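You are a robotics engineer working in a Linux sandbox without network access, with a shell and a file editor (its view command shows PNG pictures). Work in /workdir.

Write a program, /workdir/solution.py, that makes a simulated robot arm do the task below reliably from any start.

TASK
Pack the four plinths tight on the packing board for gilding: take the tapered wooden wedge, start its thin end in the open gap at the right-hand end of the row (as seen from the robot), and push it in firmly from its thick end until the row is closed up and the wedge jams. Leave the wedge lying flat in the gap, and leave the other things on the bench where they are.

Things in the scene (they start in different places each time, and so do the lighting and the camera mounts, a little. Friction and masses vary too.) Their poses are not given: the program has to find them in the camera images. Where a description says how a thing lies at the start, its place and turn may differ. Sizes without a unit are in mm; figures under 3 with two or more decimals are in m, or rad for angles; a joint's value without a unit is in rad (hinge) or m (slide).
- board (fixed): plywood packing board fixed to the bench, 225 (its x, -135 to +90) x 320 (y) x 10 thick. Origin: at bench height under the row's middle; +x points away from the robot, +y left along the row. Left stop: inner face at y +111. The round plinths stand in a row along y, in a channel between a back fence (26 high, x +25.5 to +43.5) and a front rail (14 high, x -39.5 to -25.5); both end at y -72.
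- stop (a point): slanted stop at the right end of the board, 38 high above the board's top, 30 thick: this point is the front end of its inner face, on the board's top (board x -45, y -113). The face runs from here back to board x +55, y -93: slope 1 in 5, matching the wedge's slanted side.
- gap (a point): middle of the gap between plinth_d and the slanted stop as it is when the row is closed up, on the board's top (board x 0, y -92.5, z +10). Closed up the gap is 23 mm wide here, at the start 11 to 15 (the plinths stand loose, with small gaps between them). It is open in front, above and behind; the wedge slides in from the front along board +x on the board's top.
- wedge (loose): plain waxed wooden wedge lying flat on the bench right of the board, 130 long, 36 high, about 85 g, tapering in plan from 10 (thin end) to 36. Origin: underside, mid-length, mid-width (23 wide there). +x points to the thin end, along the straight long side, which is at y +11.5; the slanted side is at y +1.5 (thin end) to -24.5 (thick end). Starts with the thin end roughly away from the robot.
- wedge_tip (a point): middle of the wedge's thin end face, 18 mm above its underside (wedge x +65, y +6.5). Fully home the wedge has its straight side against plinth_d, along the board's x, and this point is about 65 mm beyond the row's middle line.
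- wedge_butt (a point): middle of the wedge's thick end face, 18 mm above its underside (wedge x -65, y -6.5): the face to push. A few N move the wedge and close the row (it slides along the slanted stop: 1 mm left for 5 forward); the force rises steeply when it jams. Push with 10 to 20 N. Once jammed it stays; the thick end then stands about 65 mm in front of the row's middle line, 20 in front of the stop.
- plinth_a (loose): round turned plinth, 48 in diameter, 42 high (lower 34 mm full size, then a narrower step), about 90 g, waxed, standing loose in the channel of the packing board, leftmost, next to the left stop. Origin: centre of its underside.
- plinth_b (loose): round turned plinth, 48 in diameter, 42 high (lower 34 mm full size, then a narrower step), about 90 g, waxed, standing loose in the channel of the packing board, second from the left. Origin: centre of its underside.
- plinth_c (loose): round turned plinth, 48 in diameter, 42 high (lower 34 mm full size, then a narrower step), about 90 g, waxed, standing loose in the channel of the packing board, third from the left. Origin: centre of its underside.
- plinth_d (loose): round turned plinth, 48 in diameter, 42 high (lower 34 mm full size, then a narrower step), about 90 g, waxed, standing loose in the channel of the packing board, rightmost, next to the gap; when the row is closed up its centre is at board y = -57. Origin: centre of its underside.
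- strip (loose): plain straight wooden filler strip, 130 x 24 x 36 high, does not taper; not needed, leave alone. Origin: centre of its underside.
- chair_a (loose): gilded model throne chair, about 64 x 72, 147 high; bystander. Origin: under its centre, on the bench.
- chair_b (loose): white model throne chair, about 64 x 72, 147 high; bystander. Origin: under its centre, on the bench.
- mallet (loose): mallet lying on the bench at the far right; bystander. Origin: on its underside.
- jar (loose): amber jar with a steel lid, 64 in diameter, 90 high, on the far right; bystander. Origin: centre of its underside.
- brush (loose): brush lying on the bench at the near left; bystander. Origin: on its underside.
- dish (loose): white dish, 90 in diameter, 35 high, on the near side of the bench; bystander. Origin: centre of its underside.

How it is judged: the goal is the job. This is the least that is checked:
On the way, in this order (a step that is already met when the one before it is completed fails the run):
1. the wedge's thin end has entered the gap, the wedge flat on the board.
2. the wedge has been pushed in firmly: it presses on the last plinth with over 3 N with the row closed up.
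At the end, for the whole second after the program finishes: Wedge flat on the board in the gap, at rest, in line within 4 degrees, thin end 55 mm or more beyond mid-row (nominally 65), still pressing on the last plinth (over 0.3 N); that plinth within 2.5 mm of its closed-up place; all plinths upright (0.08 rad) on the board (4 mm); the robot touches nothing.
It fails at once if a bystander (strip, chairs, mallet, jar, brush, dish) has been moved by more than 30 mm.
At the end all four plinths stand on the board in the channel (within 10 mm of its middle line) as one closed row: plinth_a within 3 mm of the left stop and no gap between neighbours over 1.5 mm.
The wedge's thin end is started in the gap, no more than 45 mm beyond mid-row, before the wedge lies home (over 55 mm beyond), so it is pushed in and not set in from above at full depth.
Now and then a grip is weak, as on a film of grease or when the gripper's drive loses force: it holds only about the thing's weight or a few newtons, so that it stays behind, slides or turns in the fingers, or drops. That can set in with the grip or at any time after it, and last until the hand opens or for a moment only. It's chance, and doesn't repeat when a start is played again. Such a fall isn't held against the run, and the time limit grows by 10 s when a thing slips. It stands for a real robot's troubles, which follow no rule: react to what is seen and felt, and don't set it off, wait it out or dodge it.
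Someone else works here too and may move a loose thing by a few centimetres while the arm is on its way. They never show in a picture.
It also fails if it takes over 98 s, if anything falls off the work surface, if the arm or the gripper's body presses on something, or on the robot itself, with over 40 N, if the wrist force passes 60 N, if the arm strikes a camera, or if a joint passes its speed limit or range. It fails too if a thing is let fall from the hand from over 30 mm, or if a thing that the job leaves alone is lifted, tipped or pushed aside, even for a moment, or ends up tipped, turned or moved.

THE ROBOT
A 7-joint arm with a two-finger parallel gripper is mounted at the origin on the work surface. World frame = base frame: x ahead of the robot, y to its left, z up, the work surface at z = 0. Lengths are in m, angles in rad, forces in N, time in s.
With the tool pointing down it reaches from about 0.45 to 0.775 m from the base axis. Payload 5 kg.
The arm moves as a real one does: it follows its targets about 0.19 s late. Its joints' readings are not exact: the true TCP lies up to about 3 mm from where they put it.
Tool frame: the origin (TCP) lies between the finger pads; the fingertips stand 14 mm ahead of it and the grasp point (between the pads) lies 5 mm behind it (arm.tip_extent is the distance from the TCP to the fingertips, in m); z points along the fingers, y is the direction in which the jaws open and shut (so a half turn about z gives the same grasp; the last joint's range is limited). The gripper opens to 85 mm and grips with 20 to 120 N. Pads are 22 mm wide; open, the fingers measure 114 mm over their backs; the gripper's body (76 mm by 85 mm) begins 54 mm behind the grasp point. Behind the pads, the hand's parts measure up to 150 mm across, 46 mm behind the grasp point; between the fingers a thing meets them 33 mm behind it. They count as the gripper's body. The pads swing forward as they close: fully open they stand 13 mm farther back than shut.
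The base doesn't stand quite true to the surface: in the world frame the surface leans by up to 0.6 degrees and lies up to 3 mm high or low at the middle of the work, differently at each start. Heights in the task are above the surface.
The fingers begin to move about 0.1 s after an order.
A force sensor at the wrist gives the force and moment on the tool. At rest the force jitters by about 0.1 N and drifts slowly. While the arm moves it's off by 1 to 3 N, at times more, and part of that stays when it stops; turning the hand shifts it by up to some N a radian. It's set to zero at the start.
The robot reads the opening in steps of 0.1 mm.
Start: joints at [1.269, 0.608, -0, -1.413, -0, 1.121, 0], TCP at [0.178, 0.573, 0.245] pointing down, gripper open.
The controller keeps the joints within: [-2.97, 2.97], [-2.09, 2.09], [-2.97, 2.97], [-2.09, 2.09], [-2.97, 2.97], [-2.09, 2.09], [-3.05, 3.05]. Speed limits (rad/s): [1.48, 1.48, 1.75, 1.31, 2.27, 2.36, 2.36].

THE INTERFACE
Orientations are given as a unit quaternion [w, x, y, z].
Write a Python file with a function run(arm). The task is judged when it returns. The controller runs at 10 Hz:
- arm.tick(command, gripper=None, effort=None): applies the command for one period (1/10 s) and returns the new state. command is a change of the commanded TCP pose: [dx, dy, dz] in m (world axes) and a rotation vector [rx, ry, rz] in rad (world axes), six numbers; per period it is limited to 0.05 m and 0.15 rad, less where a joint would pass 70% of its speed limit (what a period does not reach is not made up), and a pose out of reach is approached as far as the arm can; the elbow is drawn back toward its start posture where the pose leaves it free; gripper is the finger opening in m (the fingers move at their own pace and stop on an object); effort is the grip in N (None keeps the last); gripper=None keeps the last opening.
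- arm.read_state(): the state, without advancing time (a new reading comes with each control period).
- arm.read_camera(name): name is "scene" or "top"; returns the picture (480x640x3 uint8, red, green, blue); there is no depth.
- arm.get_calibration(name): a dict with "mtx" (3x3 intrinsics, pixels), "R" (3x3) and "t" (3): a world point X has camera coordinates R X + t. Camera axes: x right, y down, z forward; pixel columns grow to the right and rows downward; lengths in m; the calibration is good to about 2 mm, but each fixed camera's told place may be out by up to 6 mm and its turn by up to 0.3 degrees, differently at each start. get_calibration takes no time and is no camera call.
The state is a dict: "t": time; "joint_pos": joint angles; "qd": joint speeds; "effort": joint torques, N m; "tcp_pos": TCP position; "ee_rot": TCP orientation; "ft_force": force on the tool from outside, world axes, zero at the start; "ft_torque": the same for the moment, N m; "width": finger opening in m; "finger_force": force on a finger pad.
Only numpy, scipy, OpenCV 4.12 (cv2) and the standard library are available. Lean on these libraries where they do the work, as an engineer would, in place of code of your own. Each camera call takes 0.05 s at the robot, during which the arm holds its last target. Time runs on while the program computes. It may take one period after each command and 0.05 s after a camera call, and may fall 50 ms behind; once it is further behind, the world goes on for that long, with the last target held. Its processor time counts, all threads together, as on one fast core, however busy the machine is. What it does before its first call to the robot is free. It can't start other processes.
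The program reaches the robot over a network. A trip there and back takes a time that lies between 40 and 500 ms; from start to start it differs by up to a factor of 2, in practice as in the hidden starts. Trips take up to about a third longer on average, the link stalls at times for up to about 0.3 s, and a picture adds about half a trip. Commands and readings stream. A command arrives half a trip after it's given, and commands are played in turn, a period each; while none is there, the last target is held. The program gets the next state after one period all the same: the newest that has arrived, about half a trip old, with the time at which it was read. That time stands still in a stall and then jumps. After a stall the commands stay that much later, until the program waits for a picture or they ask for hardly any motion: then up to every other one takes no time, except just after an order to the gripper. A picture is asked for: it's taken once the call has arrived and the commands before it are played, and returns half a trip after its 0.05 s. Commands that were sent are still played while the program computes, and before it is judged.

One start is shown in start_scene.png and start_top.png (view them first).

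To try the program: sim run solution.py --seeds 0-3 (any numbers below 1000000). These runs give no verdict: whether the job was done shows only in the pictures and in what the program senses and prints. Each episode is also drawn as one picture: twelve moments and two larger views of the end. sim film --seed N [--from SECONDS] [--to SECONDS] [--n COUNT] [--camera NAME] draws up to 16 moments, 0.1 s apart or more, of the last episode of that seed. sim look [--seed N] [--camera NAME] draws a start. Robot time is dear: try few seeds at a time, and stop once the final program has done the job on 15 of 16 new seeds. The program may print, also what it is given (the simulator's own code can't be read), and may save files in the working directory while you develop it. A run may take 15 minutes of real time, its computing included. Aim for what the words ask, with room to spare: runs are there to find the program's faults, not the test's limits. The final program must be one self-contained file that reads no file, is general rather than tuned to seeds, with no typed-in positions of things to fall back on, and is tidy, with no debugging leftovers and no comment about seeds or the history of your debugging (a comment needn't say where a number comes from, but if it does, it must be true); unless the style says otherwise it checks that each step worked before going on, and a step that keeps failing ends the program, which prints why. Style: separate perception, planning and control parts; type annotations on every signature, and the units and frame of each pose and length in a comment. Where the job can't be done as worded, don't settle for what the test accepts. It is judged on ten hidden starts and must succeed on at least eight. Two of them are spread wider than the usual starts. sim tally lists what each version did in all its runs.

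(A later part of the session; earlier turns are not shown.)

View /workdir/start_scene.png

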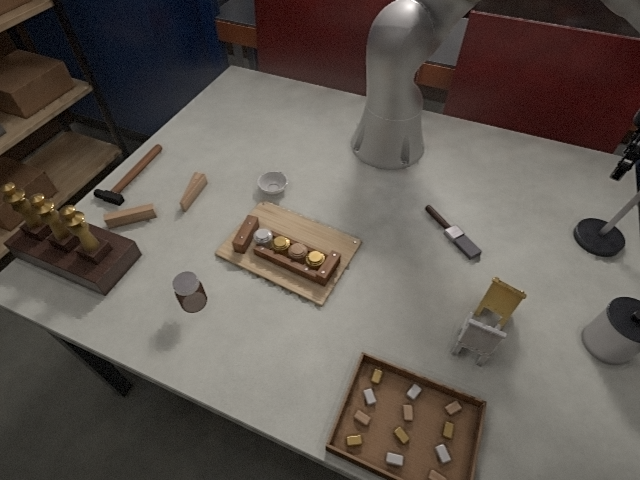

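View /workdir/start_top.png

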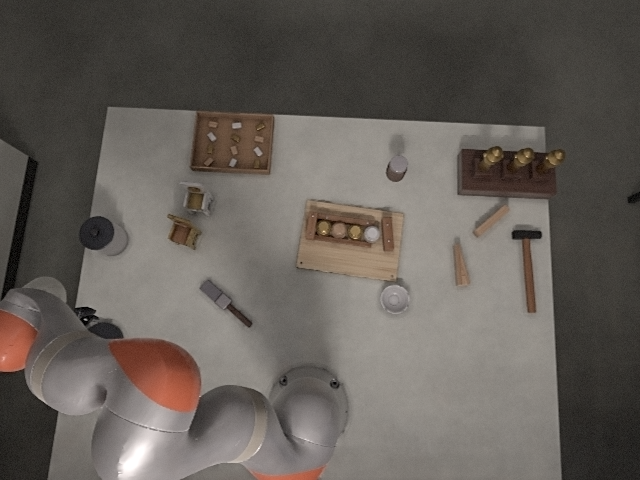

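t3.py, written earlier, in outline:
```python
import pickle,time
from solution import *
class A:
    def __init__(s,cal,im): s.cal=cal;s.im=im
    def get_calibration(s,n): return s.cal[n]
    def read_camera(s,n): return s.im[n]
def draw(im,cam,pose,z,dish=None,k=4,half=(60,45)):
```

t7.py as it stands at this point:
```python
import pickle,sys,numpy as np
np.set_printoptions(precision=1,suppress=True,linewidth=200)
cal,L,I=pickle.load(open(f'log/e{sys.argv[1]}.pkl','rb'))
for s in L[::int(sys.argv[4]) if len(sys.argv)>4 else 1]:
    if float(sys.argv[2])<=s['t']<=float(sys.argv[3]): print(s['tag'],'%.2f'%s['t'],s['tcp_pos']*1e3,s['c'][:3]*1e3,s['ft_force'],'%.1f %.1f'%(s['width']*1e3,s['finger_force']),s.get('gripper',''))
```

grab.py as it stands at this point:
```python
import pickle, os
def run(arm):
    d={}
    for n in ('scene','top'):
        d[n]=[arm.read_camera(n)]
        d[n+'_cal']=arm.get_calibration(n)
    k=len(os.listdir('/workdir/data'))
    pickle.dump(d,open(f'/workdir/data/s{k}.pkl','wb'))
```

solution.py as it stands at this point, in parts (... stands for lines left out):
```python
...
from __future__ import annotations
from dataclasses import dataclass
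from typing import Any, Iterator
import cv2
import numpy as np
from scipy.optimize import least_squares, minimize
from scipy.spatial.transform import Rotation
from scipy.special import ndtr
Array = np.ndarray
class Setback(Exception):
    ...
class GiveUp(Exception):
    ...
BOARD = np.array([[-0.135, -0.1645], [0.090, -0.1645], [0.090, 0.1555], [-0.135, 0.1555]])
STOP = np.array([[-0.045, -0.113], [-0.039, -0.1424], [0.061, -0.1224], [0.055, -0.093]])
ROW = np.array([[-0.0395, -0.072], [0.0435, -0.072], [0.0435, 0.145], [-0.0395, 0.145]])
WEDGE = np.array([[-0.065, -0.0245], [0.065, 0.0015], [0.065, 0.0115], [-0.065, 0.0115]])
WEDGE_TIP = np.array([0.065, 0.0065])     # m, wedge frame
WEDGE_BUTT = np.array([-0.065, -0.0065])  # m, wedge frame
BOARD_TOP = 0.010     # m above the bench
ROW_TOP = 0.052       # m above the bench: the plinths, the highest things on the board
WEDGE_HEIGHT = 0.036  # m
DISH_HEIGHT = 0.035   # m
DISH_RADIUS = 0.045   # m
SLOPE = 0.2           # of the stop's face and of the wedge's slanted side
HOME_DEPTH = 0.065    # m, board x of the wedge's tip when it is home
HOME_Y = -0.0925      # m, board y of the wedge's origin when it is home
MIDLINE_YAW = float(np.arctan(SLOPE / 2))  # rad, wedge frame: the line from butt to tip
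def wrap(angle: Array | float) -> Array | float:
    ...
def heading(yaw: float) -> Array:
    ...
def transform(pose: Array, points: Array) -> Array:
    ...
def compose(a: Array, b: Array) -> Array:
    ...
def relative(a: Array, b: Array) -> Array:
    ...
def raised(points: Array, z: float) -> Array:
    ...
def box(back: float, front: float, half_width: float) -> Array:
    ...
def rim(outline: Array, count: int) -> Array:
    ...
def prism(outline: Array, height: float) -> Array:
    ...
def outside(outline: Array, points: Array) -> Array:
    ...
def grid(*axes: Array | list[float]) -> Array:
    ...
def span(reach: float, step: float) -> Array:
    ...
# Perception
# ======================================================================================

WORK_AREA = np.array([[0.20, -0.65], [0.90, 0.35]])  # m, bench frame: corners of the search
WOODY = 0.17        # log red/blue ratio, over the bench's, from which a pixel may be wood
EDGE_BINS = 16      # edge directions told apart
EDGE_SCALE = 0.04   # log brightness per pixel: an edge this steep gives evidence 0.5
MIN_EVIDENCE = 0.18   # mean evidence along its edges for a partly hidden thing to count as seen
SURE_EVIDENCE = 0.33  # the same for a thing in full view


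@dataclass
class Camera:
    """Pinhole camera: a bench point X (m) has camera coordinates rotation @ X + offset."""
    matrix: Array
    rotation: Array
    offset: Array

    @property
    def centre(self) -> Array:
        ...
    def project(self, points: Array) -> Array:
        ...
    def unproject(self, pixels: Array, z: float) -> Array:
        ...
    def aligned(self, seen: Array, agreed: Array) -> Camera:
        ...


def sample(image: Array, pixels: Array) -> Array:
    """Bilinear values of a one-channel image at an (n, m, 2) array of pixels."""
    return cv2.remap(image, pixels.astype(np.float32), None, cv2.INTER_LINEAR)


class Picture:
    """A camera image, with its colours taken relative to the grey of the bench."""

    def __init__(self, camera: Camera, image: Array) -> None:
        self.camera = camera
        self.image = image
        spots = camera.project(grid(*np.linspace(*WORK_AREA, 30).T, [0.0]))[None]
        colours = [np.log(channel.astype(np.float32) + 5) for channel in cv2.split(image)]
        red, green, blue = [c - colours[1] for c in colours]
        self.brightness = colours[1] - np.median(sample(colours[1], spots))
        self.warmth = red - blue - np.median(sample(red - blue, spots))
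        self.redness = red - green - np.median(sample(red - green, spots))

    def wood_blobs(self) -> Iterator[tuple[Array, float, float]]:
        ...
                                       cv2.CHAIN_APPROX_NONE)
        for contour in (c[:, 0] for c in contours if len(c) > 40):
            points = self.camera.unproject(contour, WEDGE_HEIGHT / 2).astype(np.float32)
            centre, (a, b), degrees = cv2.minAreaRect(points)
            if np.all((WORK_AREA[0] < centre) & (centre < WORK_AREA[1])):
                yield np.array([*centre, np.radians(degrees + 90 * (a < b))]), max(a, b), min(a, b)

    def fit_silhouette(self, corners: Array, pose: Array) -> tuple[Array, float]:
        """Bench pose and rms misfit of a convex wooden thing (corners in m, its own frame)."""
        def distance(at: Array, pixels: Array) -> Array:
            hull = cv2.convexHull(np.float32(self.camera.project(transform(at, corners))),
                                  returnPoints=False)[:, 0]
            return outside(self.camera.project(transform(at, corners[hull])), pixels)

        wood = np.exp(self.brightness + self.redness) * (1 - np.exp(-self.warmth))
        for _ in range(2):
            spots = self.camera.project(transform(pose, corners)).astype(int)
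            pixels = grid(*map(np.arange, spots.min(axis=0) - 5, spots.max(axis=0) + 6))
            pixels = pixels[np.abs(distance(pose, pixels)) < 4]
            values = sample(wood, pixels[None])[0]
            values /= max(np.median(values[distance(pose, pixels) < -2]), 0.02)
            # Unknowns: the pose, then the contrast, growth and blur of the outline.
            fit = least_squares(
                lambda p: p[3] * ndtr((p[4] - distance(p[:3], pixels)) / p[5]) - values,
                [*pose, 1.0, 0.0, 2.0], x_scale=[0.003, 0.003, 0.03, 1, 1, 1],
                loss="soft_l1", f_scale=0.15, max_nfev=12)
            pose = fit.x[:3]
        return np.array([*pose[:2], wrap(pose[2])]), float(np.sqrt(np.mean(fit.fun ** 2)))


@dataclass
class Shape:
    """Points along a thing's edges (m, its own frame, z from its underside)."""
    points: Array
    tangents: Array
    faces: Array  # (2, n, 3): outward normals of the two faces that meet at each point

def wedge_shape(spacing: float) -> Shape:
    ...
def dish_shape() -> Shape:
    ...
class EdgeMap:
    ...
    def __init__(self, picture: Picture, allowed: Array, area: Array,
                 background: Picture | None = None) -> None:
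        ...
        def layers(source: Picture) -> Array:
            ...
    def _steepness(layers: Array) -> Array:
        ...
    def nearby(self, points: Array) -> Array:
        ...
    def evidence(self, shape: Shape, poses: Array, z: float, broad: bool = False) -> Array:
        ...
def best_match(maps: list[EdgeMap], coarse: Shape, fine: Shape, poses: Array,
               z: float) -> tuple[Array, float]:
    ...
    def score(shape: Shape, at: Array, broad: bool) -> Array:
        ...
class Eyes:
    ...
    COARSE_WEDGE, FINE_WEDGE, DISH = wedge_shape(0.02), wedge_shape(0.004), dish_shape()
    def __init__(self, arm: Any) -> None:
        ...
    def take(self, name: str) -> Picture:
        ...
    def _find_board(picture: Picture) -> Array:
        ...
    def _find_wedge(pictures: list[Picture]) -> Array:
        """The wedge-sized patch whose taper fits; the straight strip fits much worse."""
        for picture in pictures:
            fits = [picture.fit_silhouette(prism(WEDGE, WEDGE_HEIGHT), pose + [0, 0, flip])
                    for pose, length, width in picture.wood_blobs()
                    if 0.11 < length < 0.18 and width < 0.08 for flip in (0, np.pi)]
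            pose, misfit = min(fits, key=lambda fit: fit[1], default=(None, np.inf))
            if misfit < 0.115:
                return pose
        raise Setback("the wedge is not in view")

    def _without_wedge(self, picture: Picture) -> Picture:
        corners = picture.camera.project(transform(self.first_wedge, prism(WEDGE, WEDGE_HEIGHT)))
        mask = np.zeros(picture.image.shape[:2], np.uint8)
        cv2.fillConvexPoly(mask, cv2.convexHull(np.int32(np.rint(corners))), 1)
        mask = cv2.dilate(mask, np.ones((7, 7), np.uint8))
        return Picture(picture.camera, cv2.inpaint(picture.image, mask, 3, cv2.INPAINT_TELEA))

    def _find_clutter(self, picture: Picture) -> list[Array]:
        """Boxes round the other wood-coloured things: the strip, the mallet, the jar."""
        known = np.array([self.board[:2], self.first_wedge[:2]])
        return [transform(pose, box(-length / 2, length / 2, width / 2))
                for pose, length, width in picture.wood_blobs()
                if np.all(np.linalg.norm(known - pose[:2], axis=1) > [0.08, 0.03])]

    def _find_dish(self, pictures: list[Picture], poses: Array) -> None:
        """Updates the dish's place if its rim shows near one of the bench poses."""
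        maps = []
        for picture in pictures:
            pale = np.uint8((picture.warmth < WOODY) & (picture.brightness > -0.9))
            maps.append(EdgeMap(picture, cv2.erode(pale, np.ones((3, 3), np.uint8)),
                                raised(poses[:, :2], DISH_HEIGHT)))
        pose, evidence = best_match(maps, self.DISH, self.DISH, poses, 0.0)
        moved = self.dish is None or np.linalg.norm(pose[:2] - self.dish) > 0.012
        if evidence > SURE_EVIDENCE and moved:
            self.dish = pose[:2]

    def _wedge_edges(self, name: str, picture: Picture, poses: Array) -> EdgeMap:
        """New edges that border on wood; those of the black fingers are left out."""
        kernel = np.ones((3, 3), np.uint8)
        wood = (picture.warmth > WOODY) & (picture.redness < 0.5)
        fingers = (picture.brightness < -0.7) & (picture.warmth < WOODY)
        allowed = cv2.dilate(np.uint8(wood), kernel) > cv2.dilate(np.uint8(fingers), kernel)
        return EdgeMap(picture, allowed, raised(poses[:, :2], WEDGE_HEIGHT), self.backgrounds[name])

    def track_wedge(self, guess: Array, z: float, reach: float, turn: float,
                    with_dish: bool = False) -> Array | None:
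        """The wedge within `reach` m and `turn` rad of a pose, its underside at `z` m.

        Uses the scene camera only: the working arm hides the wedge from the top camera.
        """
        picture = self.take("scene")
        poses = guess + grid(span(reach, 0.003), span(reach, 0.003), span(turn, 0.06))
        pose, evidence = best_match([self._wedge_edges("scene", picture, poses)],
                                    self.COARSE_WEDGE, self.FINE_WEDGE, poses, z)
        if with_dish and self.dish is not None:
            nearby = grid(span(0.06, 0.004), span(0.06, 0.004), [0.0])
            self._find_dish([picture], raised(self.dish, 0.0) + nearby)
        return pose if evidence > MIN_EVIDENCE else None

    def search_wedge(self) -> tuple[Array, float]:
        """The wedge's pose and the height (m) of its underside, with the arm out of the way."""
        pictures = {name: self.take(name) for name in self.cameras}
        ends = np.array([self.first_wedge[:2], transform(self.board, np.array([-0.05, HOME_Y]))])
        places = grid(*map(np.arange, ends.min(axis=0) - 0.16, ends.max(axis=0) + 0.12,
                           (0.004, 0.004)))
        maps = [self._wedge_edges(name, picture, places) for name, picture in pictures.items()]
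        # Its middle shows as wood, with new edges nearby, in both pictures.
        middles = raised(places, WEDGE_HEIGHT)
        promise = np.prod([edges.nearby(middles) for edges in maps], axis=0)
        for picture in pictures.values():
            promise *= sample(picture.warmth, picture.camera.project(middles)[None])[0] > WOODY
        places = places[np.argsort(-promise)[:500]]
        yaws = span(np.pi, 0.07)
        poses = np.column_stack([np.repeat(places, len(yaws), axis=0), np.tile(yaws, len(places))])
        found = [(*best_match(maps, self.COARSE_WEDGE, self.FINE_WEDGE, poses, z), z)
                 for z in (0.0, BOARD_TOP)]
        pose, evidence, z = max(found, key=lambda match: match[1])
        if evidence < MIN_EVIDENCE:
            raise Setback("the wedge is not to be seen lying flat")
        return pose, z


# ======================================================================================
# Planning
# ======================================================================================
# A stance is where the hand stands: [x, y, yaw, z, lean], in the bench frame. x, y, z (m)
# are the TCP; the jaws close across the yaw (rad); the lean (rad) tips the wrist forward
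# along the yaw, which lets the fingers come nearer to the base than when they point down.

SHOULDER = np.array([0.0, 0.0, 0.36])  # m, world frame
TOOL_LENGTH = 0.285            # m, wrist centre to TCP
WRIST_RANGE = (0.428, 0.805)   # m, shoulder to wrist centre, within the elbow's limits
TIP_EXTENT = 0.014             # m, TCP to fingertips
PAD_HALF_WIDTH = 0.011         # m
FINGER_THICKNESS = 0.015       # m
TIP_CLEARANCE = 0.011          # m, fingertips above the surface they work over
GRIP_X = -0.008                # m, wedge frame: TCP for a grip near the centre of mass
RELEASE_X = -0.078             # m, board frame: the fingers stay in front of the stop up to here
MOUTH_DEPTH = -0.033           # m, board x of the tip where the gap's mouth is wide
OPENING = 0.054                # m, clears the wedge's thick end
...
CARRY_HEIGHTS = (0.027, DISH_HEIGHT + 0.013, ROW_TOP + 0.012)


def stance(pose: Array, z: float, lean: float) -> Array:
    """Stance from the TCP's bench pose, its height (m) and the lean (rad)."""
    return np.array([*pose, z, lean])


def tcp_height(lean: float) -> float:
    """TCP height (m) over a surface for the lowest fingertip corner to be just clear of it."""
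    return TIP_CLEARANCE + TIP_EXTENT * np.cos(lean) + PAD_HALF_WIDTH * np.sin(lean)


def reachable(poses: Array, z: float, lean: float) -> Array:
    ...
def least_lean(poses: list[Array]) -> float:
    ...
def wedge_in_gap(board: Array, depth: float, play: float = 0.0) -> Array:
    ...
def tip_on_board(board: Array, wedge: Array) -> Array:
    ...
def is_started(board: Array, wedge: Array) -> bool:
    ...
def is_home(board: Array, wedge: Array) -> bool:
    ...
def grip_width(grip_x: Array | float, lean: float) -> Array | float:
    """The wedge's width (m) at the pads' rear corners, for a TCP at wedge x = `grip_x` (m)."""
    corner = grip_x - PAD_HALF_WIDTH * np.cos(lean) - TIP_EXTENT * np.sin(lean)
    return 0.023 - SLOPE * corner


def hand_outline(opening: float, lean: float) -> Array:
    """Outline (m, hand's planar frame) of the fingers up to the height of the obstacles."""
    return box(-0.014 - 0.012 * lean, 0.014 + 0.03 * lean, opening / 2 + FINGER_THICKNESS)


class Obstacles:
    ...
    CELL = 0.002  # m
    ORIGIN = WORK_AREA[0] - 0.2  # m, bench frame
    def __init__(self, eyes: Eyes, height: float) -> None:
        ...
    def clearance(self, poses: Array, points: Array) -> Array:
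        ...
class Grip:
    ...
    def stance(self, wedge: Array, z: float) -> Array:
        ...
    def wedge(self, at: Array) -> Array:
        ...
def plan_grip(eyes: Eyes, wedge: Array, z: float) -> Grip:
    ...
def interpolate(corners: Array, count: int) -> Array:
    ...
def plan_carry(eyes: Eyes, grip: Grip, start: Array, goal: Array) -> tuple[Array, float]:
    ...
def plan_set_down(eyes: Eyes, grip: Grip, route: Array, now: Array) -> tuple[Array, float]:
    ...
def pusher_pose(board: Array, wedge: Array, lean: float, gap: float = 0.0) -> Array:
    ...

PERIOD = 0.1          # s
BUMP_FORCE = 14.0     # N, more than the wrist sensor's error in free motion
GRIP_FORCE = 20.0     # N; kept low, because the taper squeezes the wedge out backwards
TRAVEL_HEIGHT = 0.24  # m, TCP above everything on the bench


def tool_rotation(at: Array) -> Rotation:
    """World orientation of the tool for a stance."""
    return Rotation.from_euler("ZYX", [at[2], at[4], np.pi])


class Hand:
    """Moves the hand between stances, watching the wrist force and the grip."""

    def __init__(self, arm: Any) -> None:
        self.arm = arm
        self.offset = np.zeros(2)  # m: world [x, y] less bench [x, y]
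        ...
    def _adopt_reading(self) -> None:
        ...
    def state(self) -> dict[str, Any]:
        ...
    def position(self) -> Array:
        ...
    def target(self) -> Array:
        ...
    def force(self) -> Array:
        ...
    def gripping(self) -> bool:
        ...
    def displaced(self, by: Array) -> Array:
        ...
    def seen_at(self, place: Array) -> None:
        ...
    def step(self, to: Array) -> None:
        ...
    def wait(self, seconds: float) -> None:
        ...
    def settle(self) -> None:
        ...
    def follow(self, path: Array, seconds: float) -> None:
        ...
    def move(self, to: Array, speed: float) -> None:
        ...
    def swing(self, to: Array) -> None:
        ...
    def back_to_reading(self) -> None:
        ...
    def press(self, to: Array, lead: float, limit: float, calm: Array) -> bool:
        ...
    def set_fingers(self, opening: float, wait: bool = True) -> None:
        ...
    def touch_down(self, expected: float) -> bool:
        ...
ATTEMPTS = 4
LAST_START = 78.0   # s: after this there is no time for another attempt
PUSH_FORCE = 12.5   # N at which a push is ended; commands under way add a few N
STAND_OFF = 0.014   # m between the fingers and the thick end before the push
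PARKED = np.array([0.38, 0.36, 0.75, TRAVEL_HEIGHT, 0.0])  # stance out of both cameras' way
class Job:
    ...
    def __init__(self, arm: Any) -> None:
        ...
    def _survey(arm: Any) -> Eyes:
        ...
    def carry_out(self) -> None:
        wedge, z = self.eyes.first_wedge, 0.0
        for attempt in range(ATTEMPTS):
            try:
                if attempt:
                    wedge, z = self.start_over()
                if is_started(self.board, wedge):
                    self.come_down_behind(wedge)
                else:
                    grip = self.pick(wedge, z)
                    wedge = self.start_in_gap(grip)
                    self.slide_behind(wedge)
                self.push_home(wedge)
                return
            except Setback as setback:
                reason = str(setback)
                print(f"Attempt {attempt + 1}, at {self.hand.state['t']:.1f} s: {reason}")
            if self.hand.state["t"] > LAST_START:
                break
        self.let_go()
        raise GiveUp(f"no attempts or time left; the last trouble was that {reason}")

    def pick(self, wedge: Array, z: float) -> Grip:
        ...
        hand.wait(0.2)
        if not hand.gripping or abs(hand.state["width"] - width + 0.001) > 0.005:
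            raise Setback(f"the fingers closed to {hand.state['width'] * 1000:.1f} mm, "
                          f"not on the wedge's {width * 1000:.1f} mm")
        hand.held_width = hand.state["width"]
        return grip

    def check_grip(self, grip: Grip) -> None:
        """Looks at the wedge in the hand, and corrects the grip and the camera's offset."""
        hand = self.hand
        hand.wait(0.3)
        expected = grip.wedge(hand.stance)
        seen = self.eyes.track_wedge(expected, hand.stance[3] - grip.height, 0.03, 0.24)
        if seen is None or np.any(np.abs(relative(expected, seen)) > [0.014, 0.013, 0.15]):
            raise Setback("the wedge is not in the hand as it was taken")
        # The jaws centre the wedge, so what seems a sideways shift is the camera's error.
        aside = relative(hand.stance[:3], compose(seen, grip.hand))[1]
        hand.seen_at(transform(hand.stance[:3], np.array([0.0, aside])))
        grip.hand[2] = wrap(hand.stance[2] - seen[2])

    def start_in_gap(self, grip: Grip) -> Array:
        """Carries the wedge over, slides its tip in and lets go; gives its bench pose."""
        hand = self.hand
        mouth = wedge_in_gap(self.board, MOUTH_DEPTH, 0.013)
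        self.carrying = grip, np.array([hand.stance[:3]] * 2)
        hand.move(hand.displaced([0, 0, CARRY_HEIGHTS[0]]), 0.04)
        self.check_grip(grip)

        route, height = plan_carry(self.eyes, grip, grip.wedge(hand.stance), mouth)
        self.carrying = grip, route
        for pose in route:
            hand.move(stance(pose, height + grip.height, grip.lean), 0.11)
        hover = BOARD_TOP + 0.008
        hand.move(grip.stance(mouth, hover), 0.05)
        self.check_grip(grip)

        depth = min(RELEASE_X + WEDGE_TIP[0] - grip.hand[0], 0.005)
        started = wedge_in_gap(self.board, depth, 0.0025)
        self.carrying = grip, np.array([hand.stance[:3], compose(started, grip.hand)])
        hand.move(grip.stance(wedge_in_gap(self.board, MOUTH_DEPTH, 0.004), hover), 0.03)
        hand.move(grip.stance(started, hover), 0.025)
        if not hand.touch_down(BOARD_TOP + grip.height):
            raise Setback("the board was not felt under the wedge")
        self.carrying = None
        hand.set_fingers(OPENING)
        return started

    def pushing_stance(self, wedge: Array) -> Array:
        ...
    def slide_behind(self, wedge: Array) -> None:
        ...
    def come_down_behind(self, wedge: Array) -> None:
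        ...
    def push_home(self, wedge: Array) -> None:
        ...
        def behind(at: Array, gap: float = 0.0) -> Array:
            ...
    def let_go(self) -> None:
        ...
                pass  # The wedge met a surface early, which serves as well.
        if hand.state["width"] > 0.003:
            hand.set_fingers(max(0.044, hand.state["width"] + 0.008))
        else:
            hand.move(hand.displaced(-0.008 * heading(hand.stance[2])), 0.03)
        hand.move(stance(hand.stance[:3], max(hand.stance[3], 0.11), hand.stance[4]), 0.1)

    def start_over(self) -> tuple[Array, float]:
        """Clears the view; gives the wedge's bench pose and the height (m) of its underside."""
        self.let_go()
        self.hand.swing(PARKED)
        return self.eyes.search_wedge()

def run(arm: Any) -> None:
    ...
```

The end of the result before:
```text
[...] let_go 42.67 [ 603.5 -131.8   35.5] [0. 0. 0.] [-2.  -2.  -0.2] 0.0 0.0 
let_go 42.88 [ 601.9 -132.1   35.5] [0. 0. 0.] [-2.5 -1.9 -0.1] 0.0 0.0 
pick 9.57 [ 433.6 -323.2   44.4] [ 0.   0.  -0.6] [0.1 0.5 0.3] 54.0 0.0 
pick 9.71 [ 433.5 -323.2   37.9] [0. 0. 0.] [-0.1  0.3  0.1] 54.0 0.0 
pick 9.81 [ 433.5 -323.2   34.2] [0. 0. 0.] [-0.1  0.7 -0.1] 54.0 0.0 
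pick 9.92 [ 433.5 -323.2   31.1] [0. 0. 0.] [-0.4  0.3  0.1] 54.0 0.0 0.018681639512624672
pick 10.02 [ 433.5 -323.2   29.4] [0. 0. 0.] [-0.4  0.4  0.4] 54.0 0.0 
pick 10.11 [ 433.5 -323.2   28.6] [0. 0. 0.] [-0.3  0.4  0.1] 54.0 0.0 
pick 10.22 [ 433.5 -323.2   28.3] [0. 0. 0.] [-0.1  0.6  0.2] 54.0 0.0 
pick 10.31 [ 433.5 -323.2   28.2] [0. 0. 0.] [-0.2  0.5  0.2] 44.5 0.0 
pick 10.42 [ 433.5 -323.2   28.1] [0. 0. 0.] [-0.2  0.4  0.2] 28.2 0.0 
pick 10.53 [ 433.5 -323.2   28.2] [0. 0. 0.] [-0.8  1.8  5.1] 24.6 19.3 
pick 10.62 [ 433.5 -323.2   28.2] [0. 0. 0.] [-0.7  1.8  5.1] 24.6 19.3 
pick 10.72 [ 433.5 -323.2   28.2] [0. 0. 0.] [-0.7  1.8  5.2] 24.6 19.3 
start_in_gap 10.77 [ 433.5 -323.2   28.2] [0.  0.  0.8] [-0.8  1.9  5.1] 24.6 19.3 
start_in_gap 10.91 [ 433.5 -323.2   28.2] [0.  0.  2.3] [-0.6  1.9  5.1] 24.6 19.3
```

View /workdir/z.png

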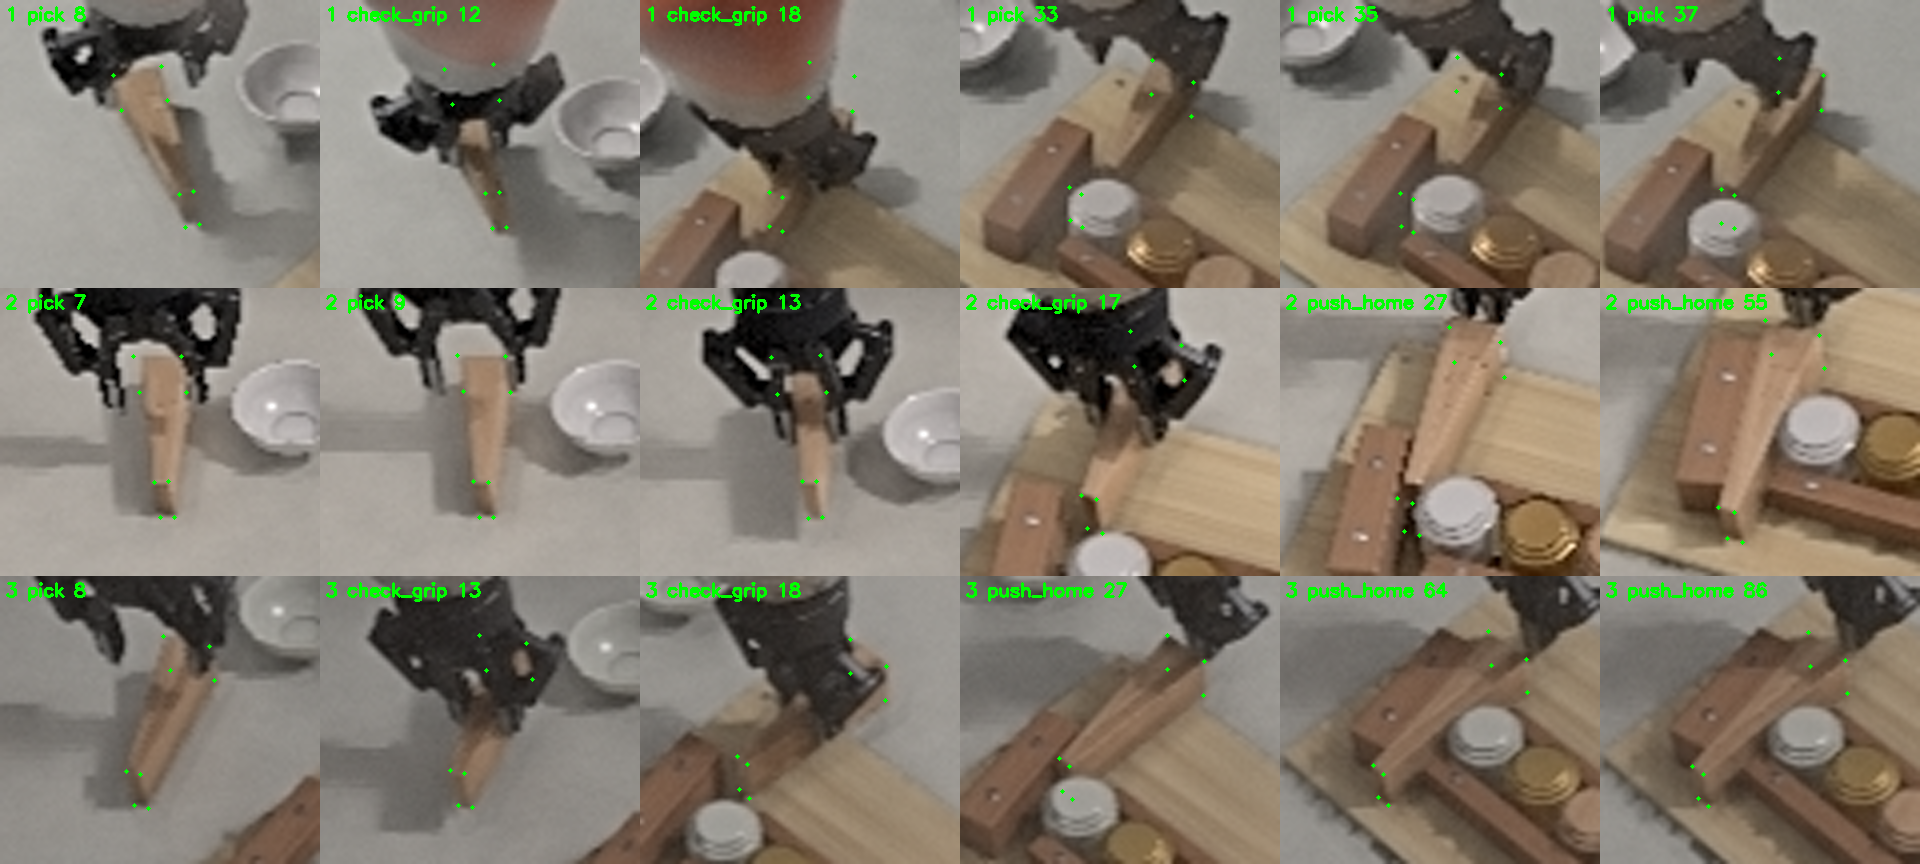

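```bash
cd /workdir; cat > t8.py <<'E'
from t3 import *
import sys
for k in sys.argv[1:]:
    cal,L,I=pickle.load(open(f'log/e{k}.pkl','rb'))
    i=max(j for j,s in enumerate(L) if s['finger_force']>15 and s['width']>.015); rel=L[i]
    j=next(j for j in range(i+5,len(L)) if L[j]['width']<.001 and L[j]['finger_force']>.05 and L[j+1]['finger_force']>.05)
    yaw,lean,_=Rotation.from_quat(np.roll(rel['ee_rot'],-1)).as_euler('ZYX'); y2,l2,_=Rotation.from_quat(np.roll(L[j]['ee_rot'],-1)).as_euler('ZYX')
    d=(rel['tcp_pos']-(L[j]['tcp_pos']+L[j-1]['tcp_pos'])/2)@heading(yaw); ahead=.011/np.cos(l2)+(.036-tcp_height(l2))*np.tan(l2)
    x=d-ahead-.065
    m=max(range(j,len(L)),key=lambda q:L[q]['finger_force']*(L[q]['width']<.001)*(L[q]['t']<L[j]['t']+25))
    print(k,'lean %.2f grip x %.1f width-exp %.1f  travel %.1f'%(lean,x*1e3,(rel['width']-grip_width(x,lean))*1e3,(L[m]['tcp_pos']-L[j]['tcp_pos'])@heading(y2)*1e3))
E
python3 t8.py 0 2 3; python3 t7.py 3 27 48 5
```

```text
0 lean 0.30 grip x -13.7 width-exp -2.3  travel 71.3
2 lean 0.08 grip x -4.1 width-exp -1.6  travel 76.7
3 lean 0.12 grip x 0.2 width-exp -1.3  travel 86.4
push_home 27.86 [ 363.3 -106.9   36.7] [-1.8  0.3  0. ] [ 5.  -7.3 -1.2] 0.0 0.0 
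push_home 28.39 [ 359.8 -106.3   36.7] [ 1.6 -0.2  0. ] [ 5.  -7.2 -1.1] 0.0 0.0 
push_home 28.89 [ 360.4 -106.3   36.7] [ 0. -0.  0.] [ 4.9 -7.1 -1. ] 0.0 0.0 
push_home 29.38 [ 364.4 -106.9   36.7] [ 0.7 -0.1  0. ] [ 4.8 -7.3 -1.1] 0.0 0.0 
push_home 29.88 [ 368.4 -107.5   36.7] [ 1.  -0.2  0. ] [ 4.9 -7.1 -1.2] 0.0 0.0 
push_home 30.38 [ 371.9 -108.    36.7] [ 0. -0.  0.] [ 4.7 -7.  -1.4] 0.0 0.1 
push_home 30.88 [ 374.7 -108.4   36.7] [ 0.5 -0.1  0. ] [ 4.4 -7.1 -1.1] 0.0 0.1 
push_home 31.32 [ 378.4 -109.    36.7] [ 0.9 -0.1  0. ] [ 4.6 -7.1 -1.1] 0.0 0.1 
push_home 31.82 [ 381.4 -109.4   36.7] [ 0.7 -0.1  0. ] [ 4.7 -7.  -1. ] 0.0 0.1 
push_home 32.38 [ 384.8 -109.9   36.7] [ 0.3 -0.   0. ] [ 4.5 -7.1 -1.2] 0.0 0.1 
push_home 32.88 [ 388.6 -110.5   36.7] [ 0.8 -0.1  0. ] [ 4.6 -7.3 -1.1] 0.0 0.1 
push_home 33.38 [ 392.1 -111.    36.7] [ 0.7 -0.1  0. ] [ 4.5 -7.  -1.1] 0.0 0.1 
push_home 33.88 [ 395.4 -111.5   36.7] [ 0.6 -0.1  0. ] [ 4.5 -7.3 -1.1] 0.0 0.1 
push_home 34.38 [ 399.1 -112.    36.7] [ 0.9 -0.1  0. ] [ 4.5 -7.2 -1. ] 0.0 0.1 
push_home 34.88 [ 402.7 -112.5   36.7] [ 0.9 -0.1  0. ] [ 4.3 -6.8 -1. ] 0.0 0.2 
push_home 35.38 [ 406.1 -113.1   36.7] [ 0.8 -0.1  0. ] [ 4.5 -7.1 -1.2] 0.0 0.2 
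push_home 35.89 [ 409.6 -113.6   36.7] [ 0.5 -0.1  0. ] [ 4.3 -7.2 -1. ] 0.0 0.2 
push_home 36.36 [ 413.  -114.1   36.7] [ 0.9 -0.1  0. ] [ 4.2 -7.3 -1.3] 0.0 0.2 
push_home 36.88 [ 416.7 -114.6   36.7] [ 0.8 -0.1  0. ] [ 4.3 -7.  -1.1] 0.0 0.2 
push_home 37.36 [ 419.8 -115.1   36.7] [ 0.5 -0.1  0. ] [ 4.2 -7.2 -1.1] 0.0 0.3 
push_home 37.86 [ 423.2 -115.6   36.7] [ 0.6 -0.1  0. ] [ 3.8 -7.3 -1.1] 0.0 0.3 
push_home 38.37 [ 426.7 -116.1   36.7] [ 0.8 -0.1  0. ] [ 4.2 -7.4 -1.1] 0.0 0.3 
push_home 38.87 [ 430.1 -116.6   36.7] [ 1.1 -0.2  0. ] [ 4.  -7.1 -1.2] 0.0 0.3 
push_home 39.38 [ 433.4 -117.1   36.7] [ 0.9 -0.1  0. ] [ 4.1 -7.1 -1.1] 0.0 0.3 
push_home 39.88 [ 436.5 -117.6   36.7] [ 0.4 -0.   0. ] [ 4.  -7.2 -1.2] 0.0 0.4 
push_home 40.38 [ 438.1 -117.8   36.7] [ 0.2 -0.   0. ] [ 3.7 -7.3 -1.1] 0.0 0.4 
push_home 40.89 [ 439.8 -117.9   36.7] [ 0.2 -0.   0. ] [ 3.7 -7.1 -1.1] 0.0 0.4 
push_home 41.38 [ 441.7 -118.1   36.7] [ 0.4 -0.   0. ] [ 3.8 -7.3 -1.1] 0.0 0.4 
push_home 41.86 [ 443.4 -118.3   36.7] [ 0.6 -0.1  0. ] [ 3.6 -7.4 -1. ] 0.0 0.4 
push_home 42.39 [ 445.1 -118.4   36.7] [ 0.2 -0.   0. ] [ 3.9 -7.4 -1. ] 0.0 0.4 
push_home 42.88 [ 446.9 -118.6   36.7] [ 0.4 -0.   0. ] [ 3.9 -7.3 -1.1] 0.0 0.4 
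push_home 43.37 [ 448.6 -118.7   36.7] [ 0.2 -0.   0. ] [ 3.8 -7.3 -1.2] 0.0 0.4 
push_home 43.87 [ 450.3 -118.9   36.7] [ 0.2 -0.   0. ] [ 3.4 -7.6 -0.9] 0.0 0.5 
push_home 44.38 [ 452.  -119.1   36.7] [ 0.4 -0.   0. ] [ 3.5 -7.6 -1.1] 0.0 0.5 
push_home 44.88 [ 453.7 -119.3   36.7] [ 0.3 -0.   0. ] [ 2.7 -7.6 -0.8] -0.0 0.9 
push_home 45.33 [ 454.8 -119.4   36.7] [ 0. -0.  0.] [-2.1 -7.6  0.5] -0.0 3.4 
push_home 45.89 [ 455.6 -119.4   36.6] [ 0. -0.  0.] [-5.7 -7.6  2. ] -0.0 5.1 
push_home 46.39 [ 455.9 -119.5   36.6] [ 0. -0.  0.] [-7.1 -7.5  2.8] -0.0 5.8 
push_home 46.88 [ 456.  -119.5   36.6] [0. 0. 0.] [-7.5 -7.5  2.9] -0.0 6.1 
push_home 47.36 [ 456.2 -119.5   36.6] [0. 0. 0.] [-8.  -7.5  3.1] -0.0 6.3 
push_home 47.83 [ 456.2 -119.5   36.6] [0. 0. 0.] [-8.1 -7.6  3.2] -0.0 6.3
```

```bash
cd /workdir; python3 - <<'E'
import re
s=open('solution.py').read()
def rep(a,b):
    global s
    assert s.count(a)==1,(s.count(a),a); s=s.replace(a,b)
def between(a,b,new):
    global s
    i=s.index(a); j=s.index(b,i); s=s[:i]+new+s[j:]
between("    def fit_silhouette(","@dataclass\nclass Shape",'''    def covered(self, corners: Array) -> Array:
        """Mask of the pixels that a convex body covers (corners in m, bench frame)."""
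        hull = cv2.convexHull(np.int32(np.rint(self.camera.project(corners))))
        return cv2.fillConvexPoly(np.zeros(self.warmth.shape, np.uint8), hull, 1) > 0

    def fit_silhouette(self, corners: Array, pose: Array, ignored: Array | None = None,
                       turns: bool = True) -> tuple[Array, float]:
        """Bench pose and rms misfit of a convex wooden thing (corners in m, its own frame).

        Goes by colour, so shadows matter little, but needs the grey bench as a backdrop.
        The misfit is infinite if too little of the outline lies outside the `ignored` mask.
        """
        def distance(at: Array, pixels: Array) -> Array:
            spots = self.camera.project(transform(at, corners))
            hull = cv2.convexHull(np.float32(spots), returnPoints=False)[:, 0]
            return outside(spots[hull], pixels)

        def misfit(unknowns: Array) -> Array:
            contrast, growth, blur = unknowns[3:]
            inside = growth - distance(pose + unknowns[:3] * [1, 1, turns], pixels)
            return np.append(contrast * ndtr(inside / blur) - values, [growth, blur - 2])

        wood = np.exp((self.brightness + self.redness) / 2) * (1 - np.exp(-self.warmth))
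        for _ in range(3):
            near = grown(self.covered(transform(pose, corners)), 5)
            pixels = np.argwhere(near if ignored is None else near & ~ignored)[:, ::-1]
            depths = -distance(pose, pixels)
            pixels, depths = pixels[depths < 4], depths[depths < 4]
            if np.sum(depths > 1.5) < 15:
                return pose, np.inf
            values = wood[pixels[:, 1], pixels[:, 0]]
            values = values / max(np.median(values[depths > 1.5]), 0.08)
            fit = least_squares(misfit, [0, 0, 0, 1, 0, 2], x_scale=[0.003, 0.003, 0.03, 1, 1, 1],
                                loss="soft_l1", f_scale=0.15, max_nfev=10)
            pose = pose + fit.x[:3] * [1, 1, turns]
        error = np.sqrt(np.mean(fit.fun ** 2)) if fit.x[3] > 0.7 else np.inf
        return np.array([*pose[:2], wrap(pose[2])]), float(error)


''')
rep('''class Picture:''','''def grown(mask: Array, pixels: int) -> Array:
    """A mask widened by some pixels all round."""
    return cv2.dilate(np.uint8(mask), np.ones((2 * pixels + 1,) * 2, np.uint8)) > 0


class Picture:''')
rep('''        self.redness = red - green - np.median(sample(red - green, spots))
''','''        self.redness = red - green - np.median(sample(red - green, spots))
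        self.black = (self.brightness < -0.7) & (self.warmth < WOODY)
''')
rep('''        red, green, blue = [c - colours[1] for c in colours]
        self.brightness = colours[1] - np.median(sample(colours[1], spots))''','''        red, green, blue = colours
        self.brightness = green - np.median(sample(green, spots))''')
between("        corners = picture.camera.project(transform(self.first_wedge","    def _find_clutter",'''        mask = grown(picture.covered(transform(self.first_wedge, prism(WEDGE, WEDGE_HEIGHT))), 4)
        return Picture(picture.camera,
                       cv2.inpaint(picture.image, np.uint8(mask), 3, cv2.INPAINT_TELEA))

''')
between("        maps = []\n        for picture in pictures:\n            pale","        pose, evidence = best_match(maps, self.DISH",'''        maps = [EdgeMap(picture, ~grown(picture.black | (picture.warmth > WOODY), 1),
                        raised(poses[:, :2], DISH_HEIGHT)) for picture in pictures]
''')
between("        kernel = np.ones((3, 3), np.uint8)\n        wood =","    def search_wedge",'''        wood = (picture.warmth > WOODY) & (picture.redness < 0.5)
        return EdgeMap(picture, grown(wood, 1) & ~grown(picture.black, 1),
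                       raised(poses[:, :2], WEDGE_HEIGHT), self.backgrounds[name])

    # The working arm hides the wedge from the top camera, so the next looks do without it.

    def _match_wedge(self, picture: Picture, guess: Array, z: float, reach: float,
                     turn: float) -> tuple[Array, float]:
        """Best pose and evidence within `reach` m and `turn` rad of a guess at height `z` m."""
        poses = guess + grid(span(reach, 0.003), span(reach, 0.003), span(turn, 0.06))
        return best_match([self._wedge_edges("scene", picture, poses)],
                          self.COARSE_WEDGE, self.FINE_WEDGE, poses, z)

    def _unreadable(self, picture: Picture, hand: Array) -> Array:
        """Pixels that show the hand (body corners in m, bench frame), or other wooden things."""
        others = self.backgrounds["scene"].warmth > WOODY
        return picture.covered(hand) | grown(picture.black | others, 2)

    def wedge_before_grip(self, last: Array, z: float, hand: Array) -> Array | None:
        """The wedge's pose: `last` (underside at `z` m), unless it has been moved since.

        Looks at the dish again as well. `hand` gives the corners (m) of the hand's body.
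        """
        picture = self.take("scene")
        if self.dish is not None:
            nearby = grid(span(0.06, 0.004), span(0.06, 0.004), [0.0])
            self._find_dish([picture], raised(self.dish, 0.0) + nearby)
        pose, evidence = self._match_wedge(picture, last, z, 0.06, 0.48)
        outlined, misfit = picture.fit_silhouette(prism(WEDGE, WEDGE_HEIGHT) + [0, 0, z], pose,
                                                  self._unreadable(picture, hand))
        if z == 0 and misfit < MAX_MISFIT and evidence > MIN_EVIDENCE:
            unmoved = np.all(np.abs(relative(last, outlined)) < [0.007, 0.004, 0.05])
            return last if unmoved else outlined
        _, evidence_unmoved = self._match_wedge(picture, last, z, 0.003, 0.0)
        if evidence > max(SURE_EVIDENCE, 1.5 * evidence_unmoved):
            return pose
        return last if evidence_unmoved > MIN_EVIDENCE / 2 else None

    def wedge_in_hand(self, expected: Array, z: float, hand: Array) -> Array | None:
        """Pose of the wedge held over the bench with its yaw as expected, underside at `z` m.

        `hand` gives the corners (m) of the hand's body.
        """
        picture = self.take("scene")
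        pose, misfit = picture.fit_silhouette(prism(WEDGE, WEDGE_HEIGHT) + [0, 0, z], expected,
                                              self._unreadable(picture, hand), turns=False)
        return pose if misfit < MAX_MISFIT else None

    def wedge_on_board(self, expected: Array) -> Array | None:
        """Pose of the wedge lying on the board near the expected pose."""
        pose, evidence = self._match_wedge(self.take("scene"), expected, BOARD_TOP, 0.018, 0.12)
        return pose if evidence > MIN_EVIDENCE else None

''')
rep("SURE_EVIDENCE = 0.33  # the same for a thing in full view\n","SURE_EVIDENCE = 0.33  # the same for a thing in full view\nMAX_MISFIT = 0.2      # rms, as a share of the contrast, of an outline that fits\n")
rep("MIN_EVIDENCE = 0.18 ","MIN_EVIDENCE = 0.22 ")
rep('''    corner = grip_x - PAD_HALF_WIDTH * np.cos(lean) - TIP_EXTENT * np.sin(lean)
    return 0.023 - SLOPE * corner
''','''    corner = grip_x - PAD_HALF_WIDTH * np.cos(lean) - TIP_EXTENT * np.sin(lean)
    return 0.023 - SLOPE * corner


def hand_body(at: Array) -> Array:
    """Corners (m, bench frame) of a box round the hand and wrist above the fingers."""
    corners = grid([-0.048, 0.048], [-0.048, 0.048], [-0.055, -0.25])
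    return tool_rotation(at).apply(corners) + at[[0, 1, 3]]
''')
t='''def tool_rotation(at: Array) -> Rotation:
    """World orientation of the tool for a stance."""
    return Rotation.from_euler("ZYX", [at[2], at[4], np.pi])


'''
rep(t,''); rep("def tcp_height(",t+"def tcp_height(")
open('solution.py','w').write(s)
E
cat > t9.py <<'E'
from t3 import *
import solution,sys
fs=Picture.fit_silhouette; out=[]
def f2(*a,**k):
    r=fs(*a,**k); out.append(round(r[1],3)); return r
Picture.fit_silhouette=f2
bm=solution.best_match
def b2(*a):
    r=bm(*a); out.append('e%.2f'%r[1]); return r
solution.best_match=b2
def st(s):
    y,l,_=Rotation.from_quat(np.roll(s['ee_rot'],-1)).as_euler('ZYX'); p=s['tcp_pos']; return np.array([p[0],p[1],y,p[2],l])
for k in range(9):
    d=pickle.load(open(f'data/s{k}.pkl','rb')); a=A({n:d[n+'_cal'] for n in('top','scene')},{n:d[n][0] for n in('top','scene')}); out.clear()
    e=Eyes(a); print(k,out,end=' '); out.clear(); w=e.wedge_before_grip(e.first_wedge+[.02,.02,.1],0,hand_body(PARKED)); print(relative(e.first_wedge,w)*S,out)
T=[]
for k in (1,2,3):
    cal,L,I=pickle.load(open(f'log/e{k}.pkl','rb')); a=A(cal,{i[0]:i[1] for i in I[:2]}); e=Eyes(a); w=e.first_wedge; z=0; first=True
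    for n,im,s,tag,r in I[2:]:
        a.im[n]=im; out.clear(); h=st(s)
        if tag=='start_over' and n=='scene': w,z=e.search_wedge(); print(k,'search',tip_on_board(e.board,w)*S,z,out)
        if tag=='pick':
            w2=e.wedge_before_grip(w,z,hand_body(h)); print(k,'hover',None if w2 is None else relative(w,w2)*S,out); w=w if w2 is None else w2
        if tag=='check_grip' and first:
            first=False; width=s['width']; x=-.008+(grip_width(-.008,h[4])-.0016-width)/.2
            g=Grip(np.array([x,x*.1,MIDLINE_YAW]),tcp_height(h[4]),h[4],0); ex=g.wedge(h)
            for zz,dd in ((.027,0),(.027,.008),(.027,-.008),(.054,0)):
                out.clear(); p=e.wedge_in_hand(compose(ex,np.array([dd,dd,0])),zz,hand_body(h)); print(k,'held x',x,zz,None if p is None else (relative(ex,p)*S,(ex-p)*S),out)
                if p is not None and dd==0 and zz<.03: T.append(draw(im,e.cameras[n],p,zz))
        if tag=='push_home' and s['t']>50 and r and r[0] is not None:
            p=e.wedge_on_board(r[2]); j=max(L,key=lambda q:q['finger_force']*(q['width']<.001)); hj=st(j); print(k,'true offset along',(hj[:2]-pusher_pose(e.board,p,hj[4])[:2])@heading(e.board[2])[:2]*1e3,tip_on_board(e.board,p)*S,out)
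mont(T,3)
E
python3 t9.py
```

View /workdir/z.png

```text
0 [0.057, 1.015, 1.524, 0.467, 0.066, 0.059, 0.216, 0.131, 0.129, 'e0.49'] [ 0.5  3.3 -0.1] ['e0.47', 'e0.62', 0.062]
1 [0.067, inf, 0.37, 0.586, 0.085, 0.072, 0.218, 0.13, 0.139, 'e0.48'] [-0.6 -0.2 -0.2] ['e0.50', 'e0.53', 0.065]
2 [0.056, 0.859, 1.047, 0.183, 0.053, 0.231, 0.082, 0.143, 0.128, 'e0.45'] [ 1.6  4.  -0.2] ['e0.54', 'e0.57', 0.07]
3 [0.052, 0.419, 0.35, 0.084, 0.245, 0.054, 0.131, 0.132, 'e0.55'] [-3.7 -0.  -0. ] ['e0.60', 'e0.64', 0.046]
4 [0.06, 0.988, 0.481, 0.477, 0.042, 0.062, 0.236, 0.137, 0.132, 'e0.46'] [ 0.6  0.5 -0.3] ['e0.45', 'e0.65', 0.047]
5 [0.069, inf, 0.583, inf, 0.083, 0.083, 0.224, 0.141, 0.138, 'e0.59'] [-0.5  0.4  0.2] ['e0.57', 'e0.58', 0.078]
6 [0.073, inf, 0.598, 0.468, 0.076, 0.06, 0.223, 0.137, 0.129, 'e0.43'] [ 0.2  1.4 -0.1] ['e0.44', 'e0.55', 0.056]
7 [0.059, 0.967, 0.273, 0.066, 0.063, 0.222, 0.146, 0.141, 'e0.55'] [-1.6  0.3  1.4] ['e0.56', 'e0.49', 0.093]
8 [0.051, inf, 0.784, 0.462, 0.061, 0.069, 0.22, 0.259, 0.301, 'e0.49'] [ 0.6 -0.5  0.6] ['e0.51', 'e0.45', 0.084]
1 hover [-20.   -2.    1.4] ['e0.55', 'e0.41', 0.079]
1 held x -0.0004420907612581182 0.027 (array([-0.4,  2.5,  0. ]), array([ 2. , -1.5,  0. ])) [0.047]
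1 held x -0.0004420907612581182 0.027 (array([-0.4,  2.5,  0. ]), array([ 2. , -1.5,  0. ])) [0.047]
1 held x -0.0004420907612581182 0.027 (array([-0.4,  2.5,  0. ]), array([ 2. , -1.5,  0. ])) [0.047]
1 held x -0.0004420907612581182 0.054 (array([24.7,  1.3,  0. ]), array([-16.8, -18.1,   0. ])) [0.047]
1 hover None ['e0.55', 'e0.00', inf, 'e0.00']
1 hover None ['e0.58', 'e0.00', inf, 'e0.00']
1 hover None ['e0.48', 'e0.00', inf, 'e0.00']
1 hover None ['e0.54', 'e0.00', inf, 'e0.00']
1 hover None ['e0.60', 'e0.00', inf, 'e0.00']
1 hover None ['e0.51', 'e0.00', inf, 'e0.00']
1 hover None ['e0.54', 'e0.00', inf, 'e0.00']
1 hover None ['e0.54', 'e0.00', inf, 'e0.00']
1 hover None ['e0.51', 'e0.00', inf, 'e0.00']
2 hover [-30.9  -1.9  -0. ] ['e0.58', 'e0.55', 0.095]
2 hover [0. 0. 0.] ['e0.60', 'e0.55', 0.084]
2 held x -0.004290598629244649 0.027 (array([-3.8, -0.2,  0. ]), array([3.4, 1.8, 0. ])) [0.058]
2 held x -0.004290598629244649 0.027 (array([-3.8, -0.2,  0. ]), array([3.4, 1.8, 0. ])) [0.058]
2 held x -0.004290598629244649 0.027 (array([-3.8, -0.2,  0. ]), array([3.4, 1.8, 0. ])) [0.058]
2 held x -0.004290598629244649 0.054 (array([22.5,  5.7,  0. ]), array([-17.7, -15. ,   0. ])) [0.057]
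2 true offset along -1.017134340685181 [ 69.1 -85.6  -0.7] ['e0.43']
2 true offset along -2.2429252572444565 [ 70.2 -84.8  -0.2] ['e0.44']
3 hover [0. 0. 0.] ['e0.63', 'e0.48', 0.073]
3 held x -0.0011519061875903958 0.027 (array([-6.4, -2.5,  0. ]), array([5.8, 3.6, 0. ])) [0.056]
3 held x -0.0011519061875903958 0.027 (array([-6.4, -2.5,  0. ]), array([5.8, 3.6, 0. ])) [0.056]
3 held x -0.0011519061875903958 0.027 (array([-6.4, -2.5,  0. ]), array([5.8, 3.6, 0. ])) [0.056]
3 held x -0.0011519061875903958 0.054 (array([14.7, 10.8,  0. ]), array([-12.5, -13.3,   0. ])) [0.057]
3 true offset along 2.0233966330663833 [ 70.1 -85.2   0.6] ['e0.39']
3 true offset along 1.726760972610781 [ 70.4 -85.2   0.6] ['e0.36']
```

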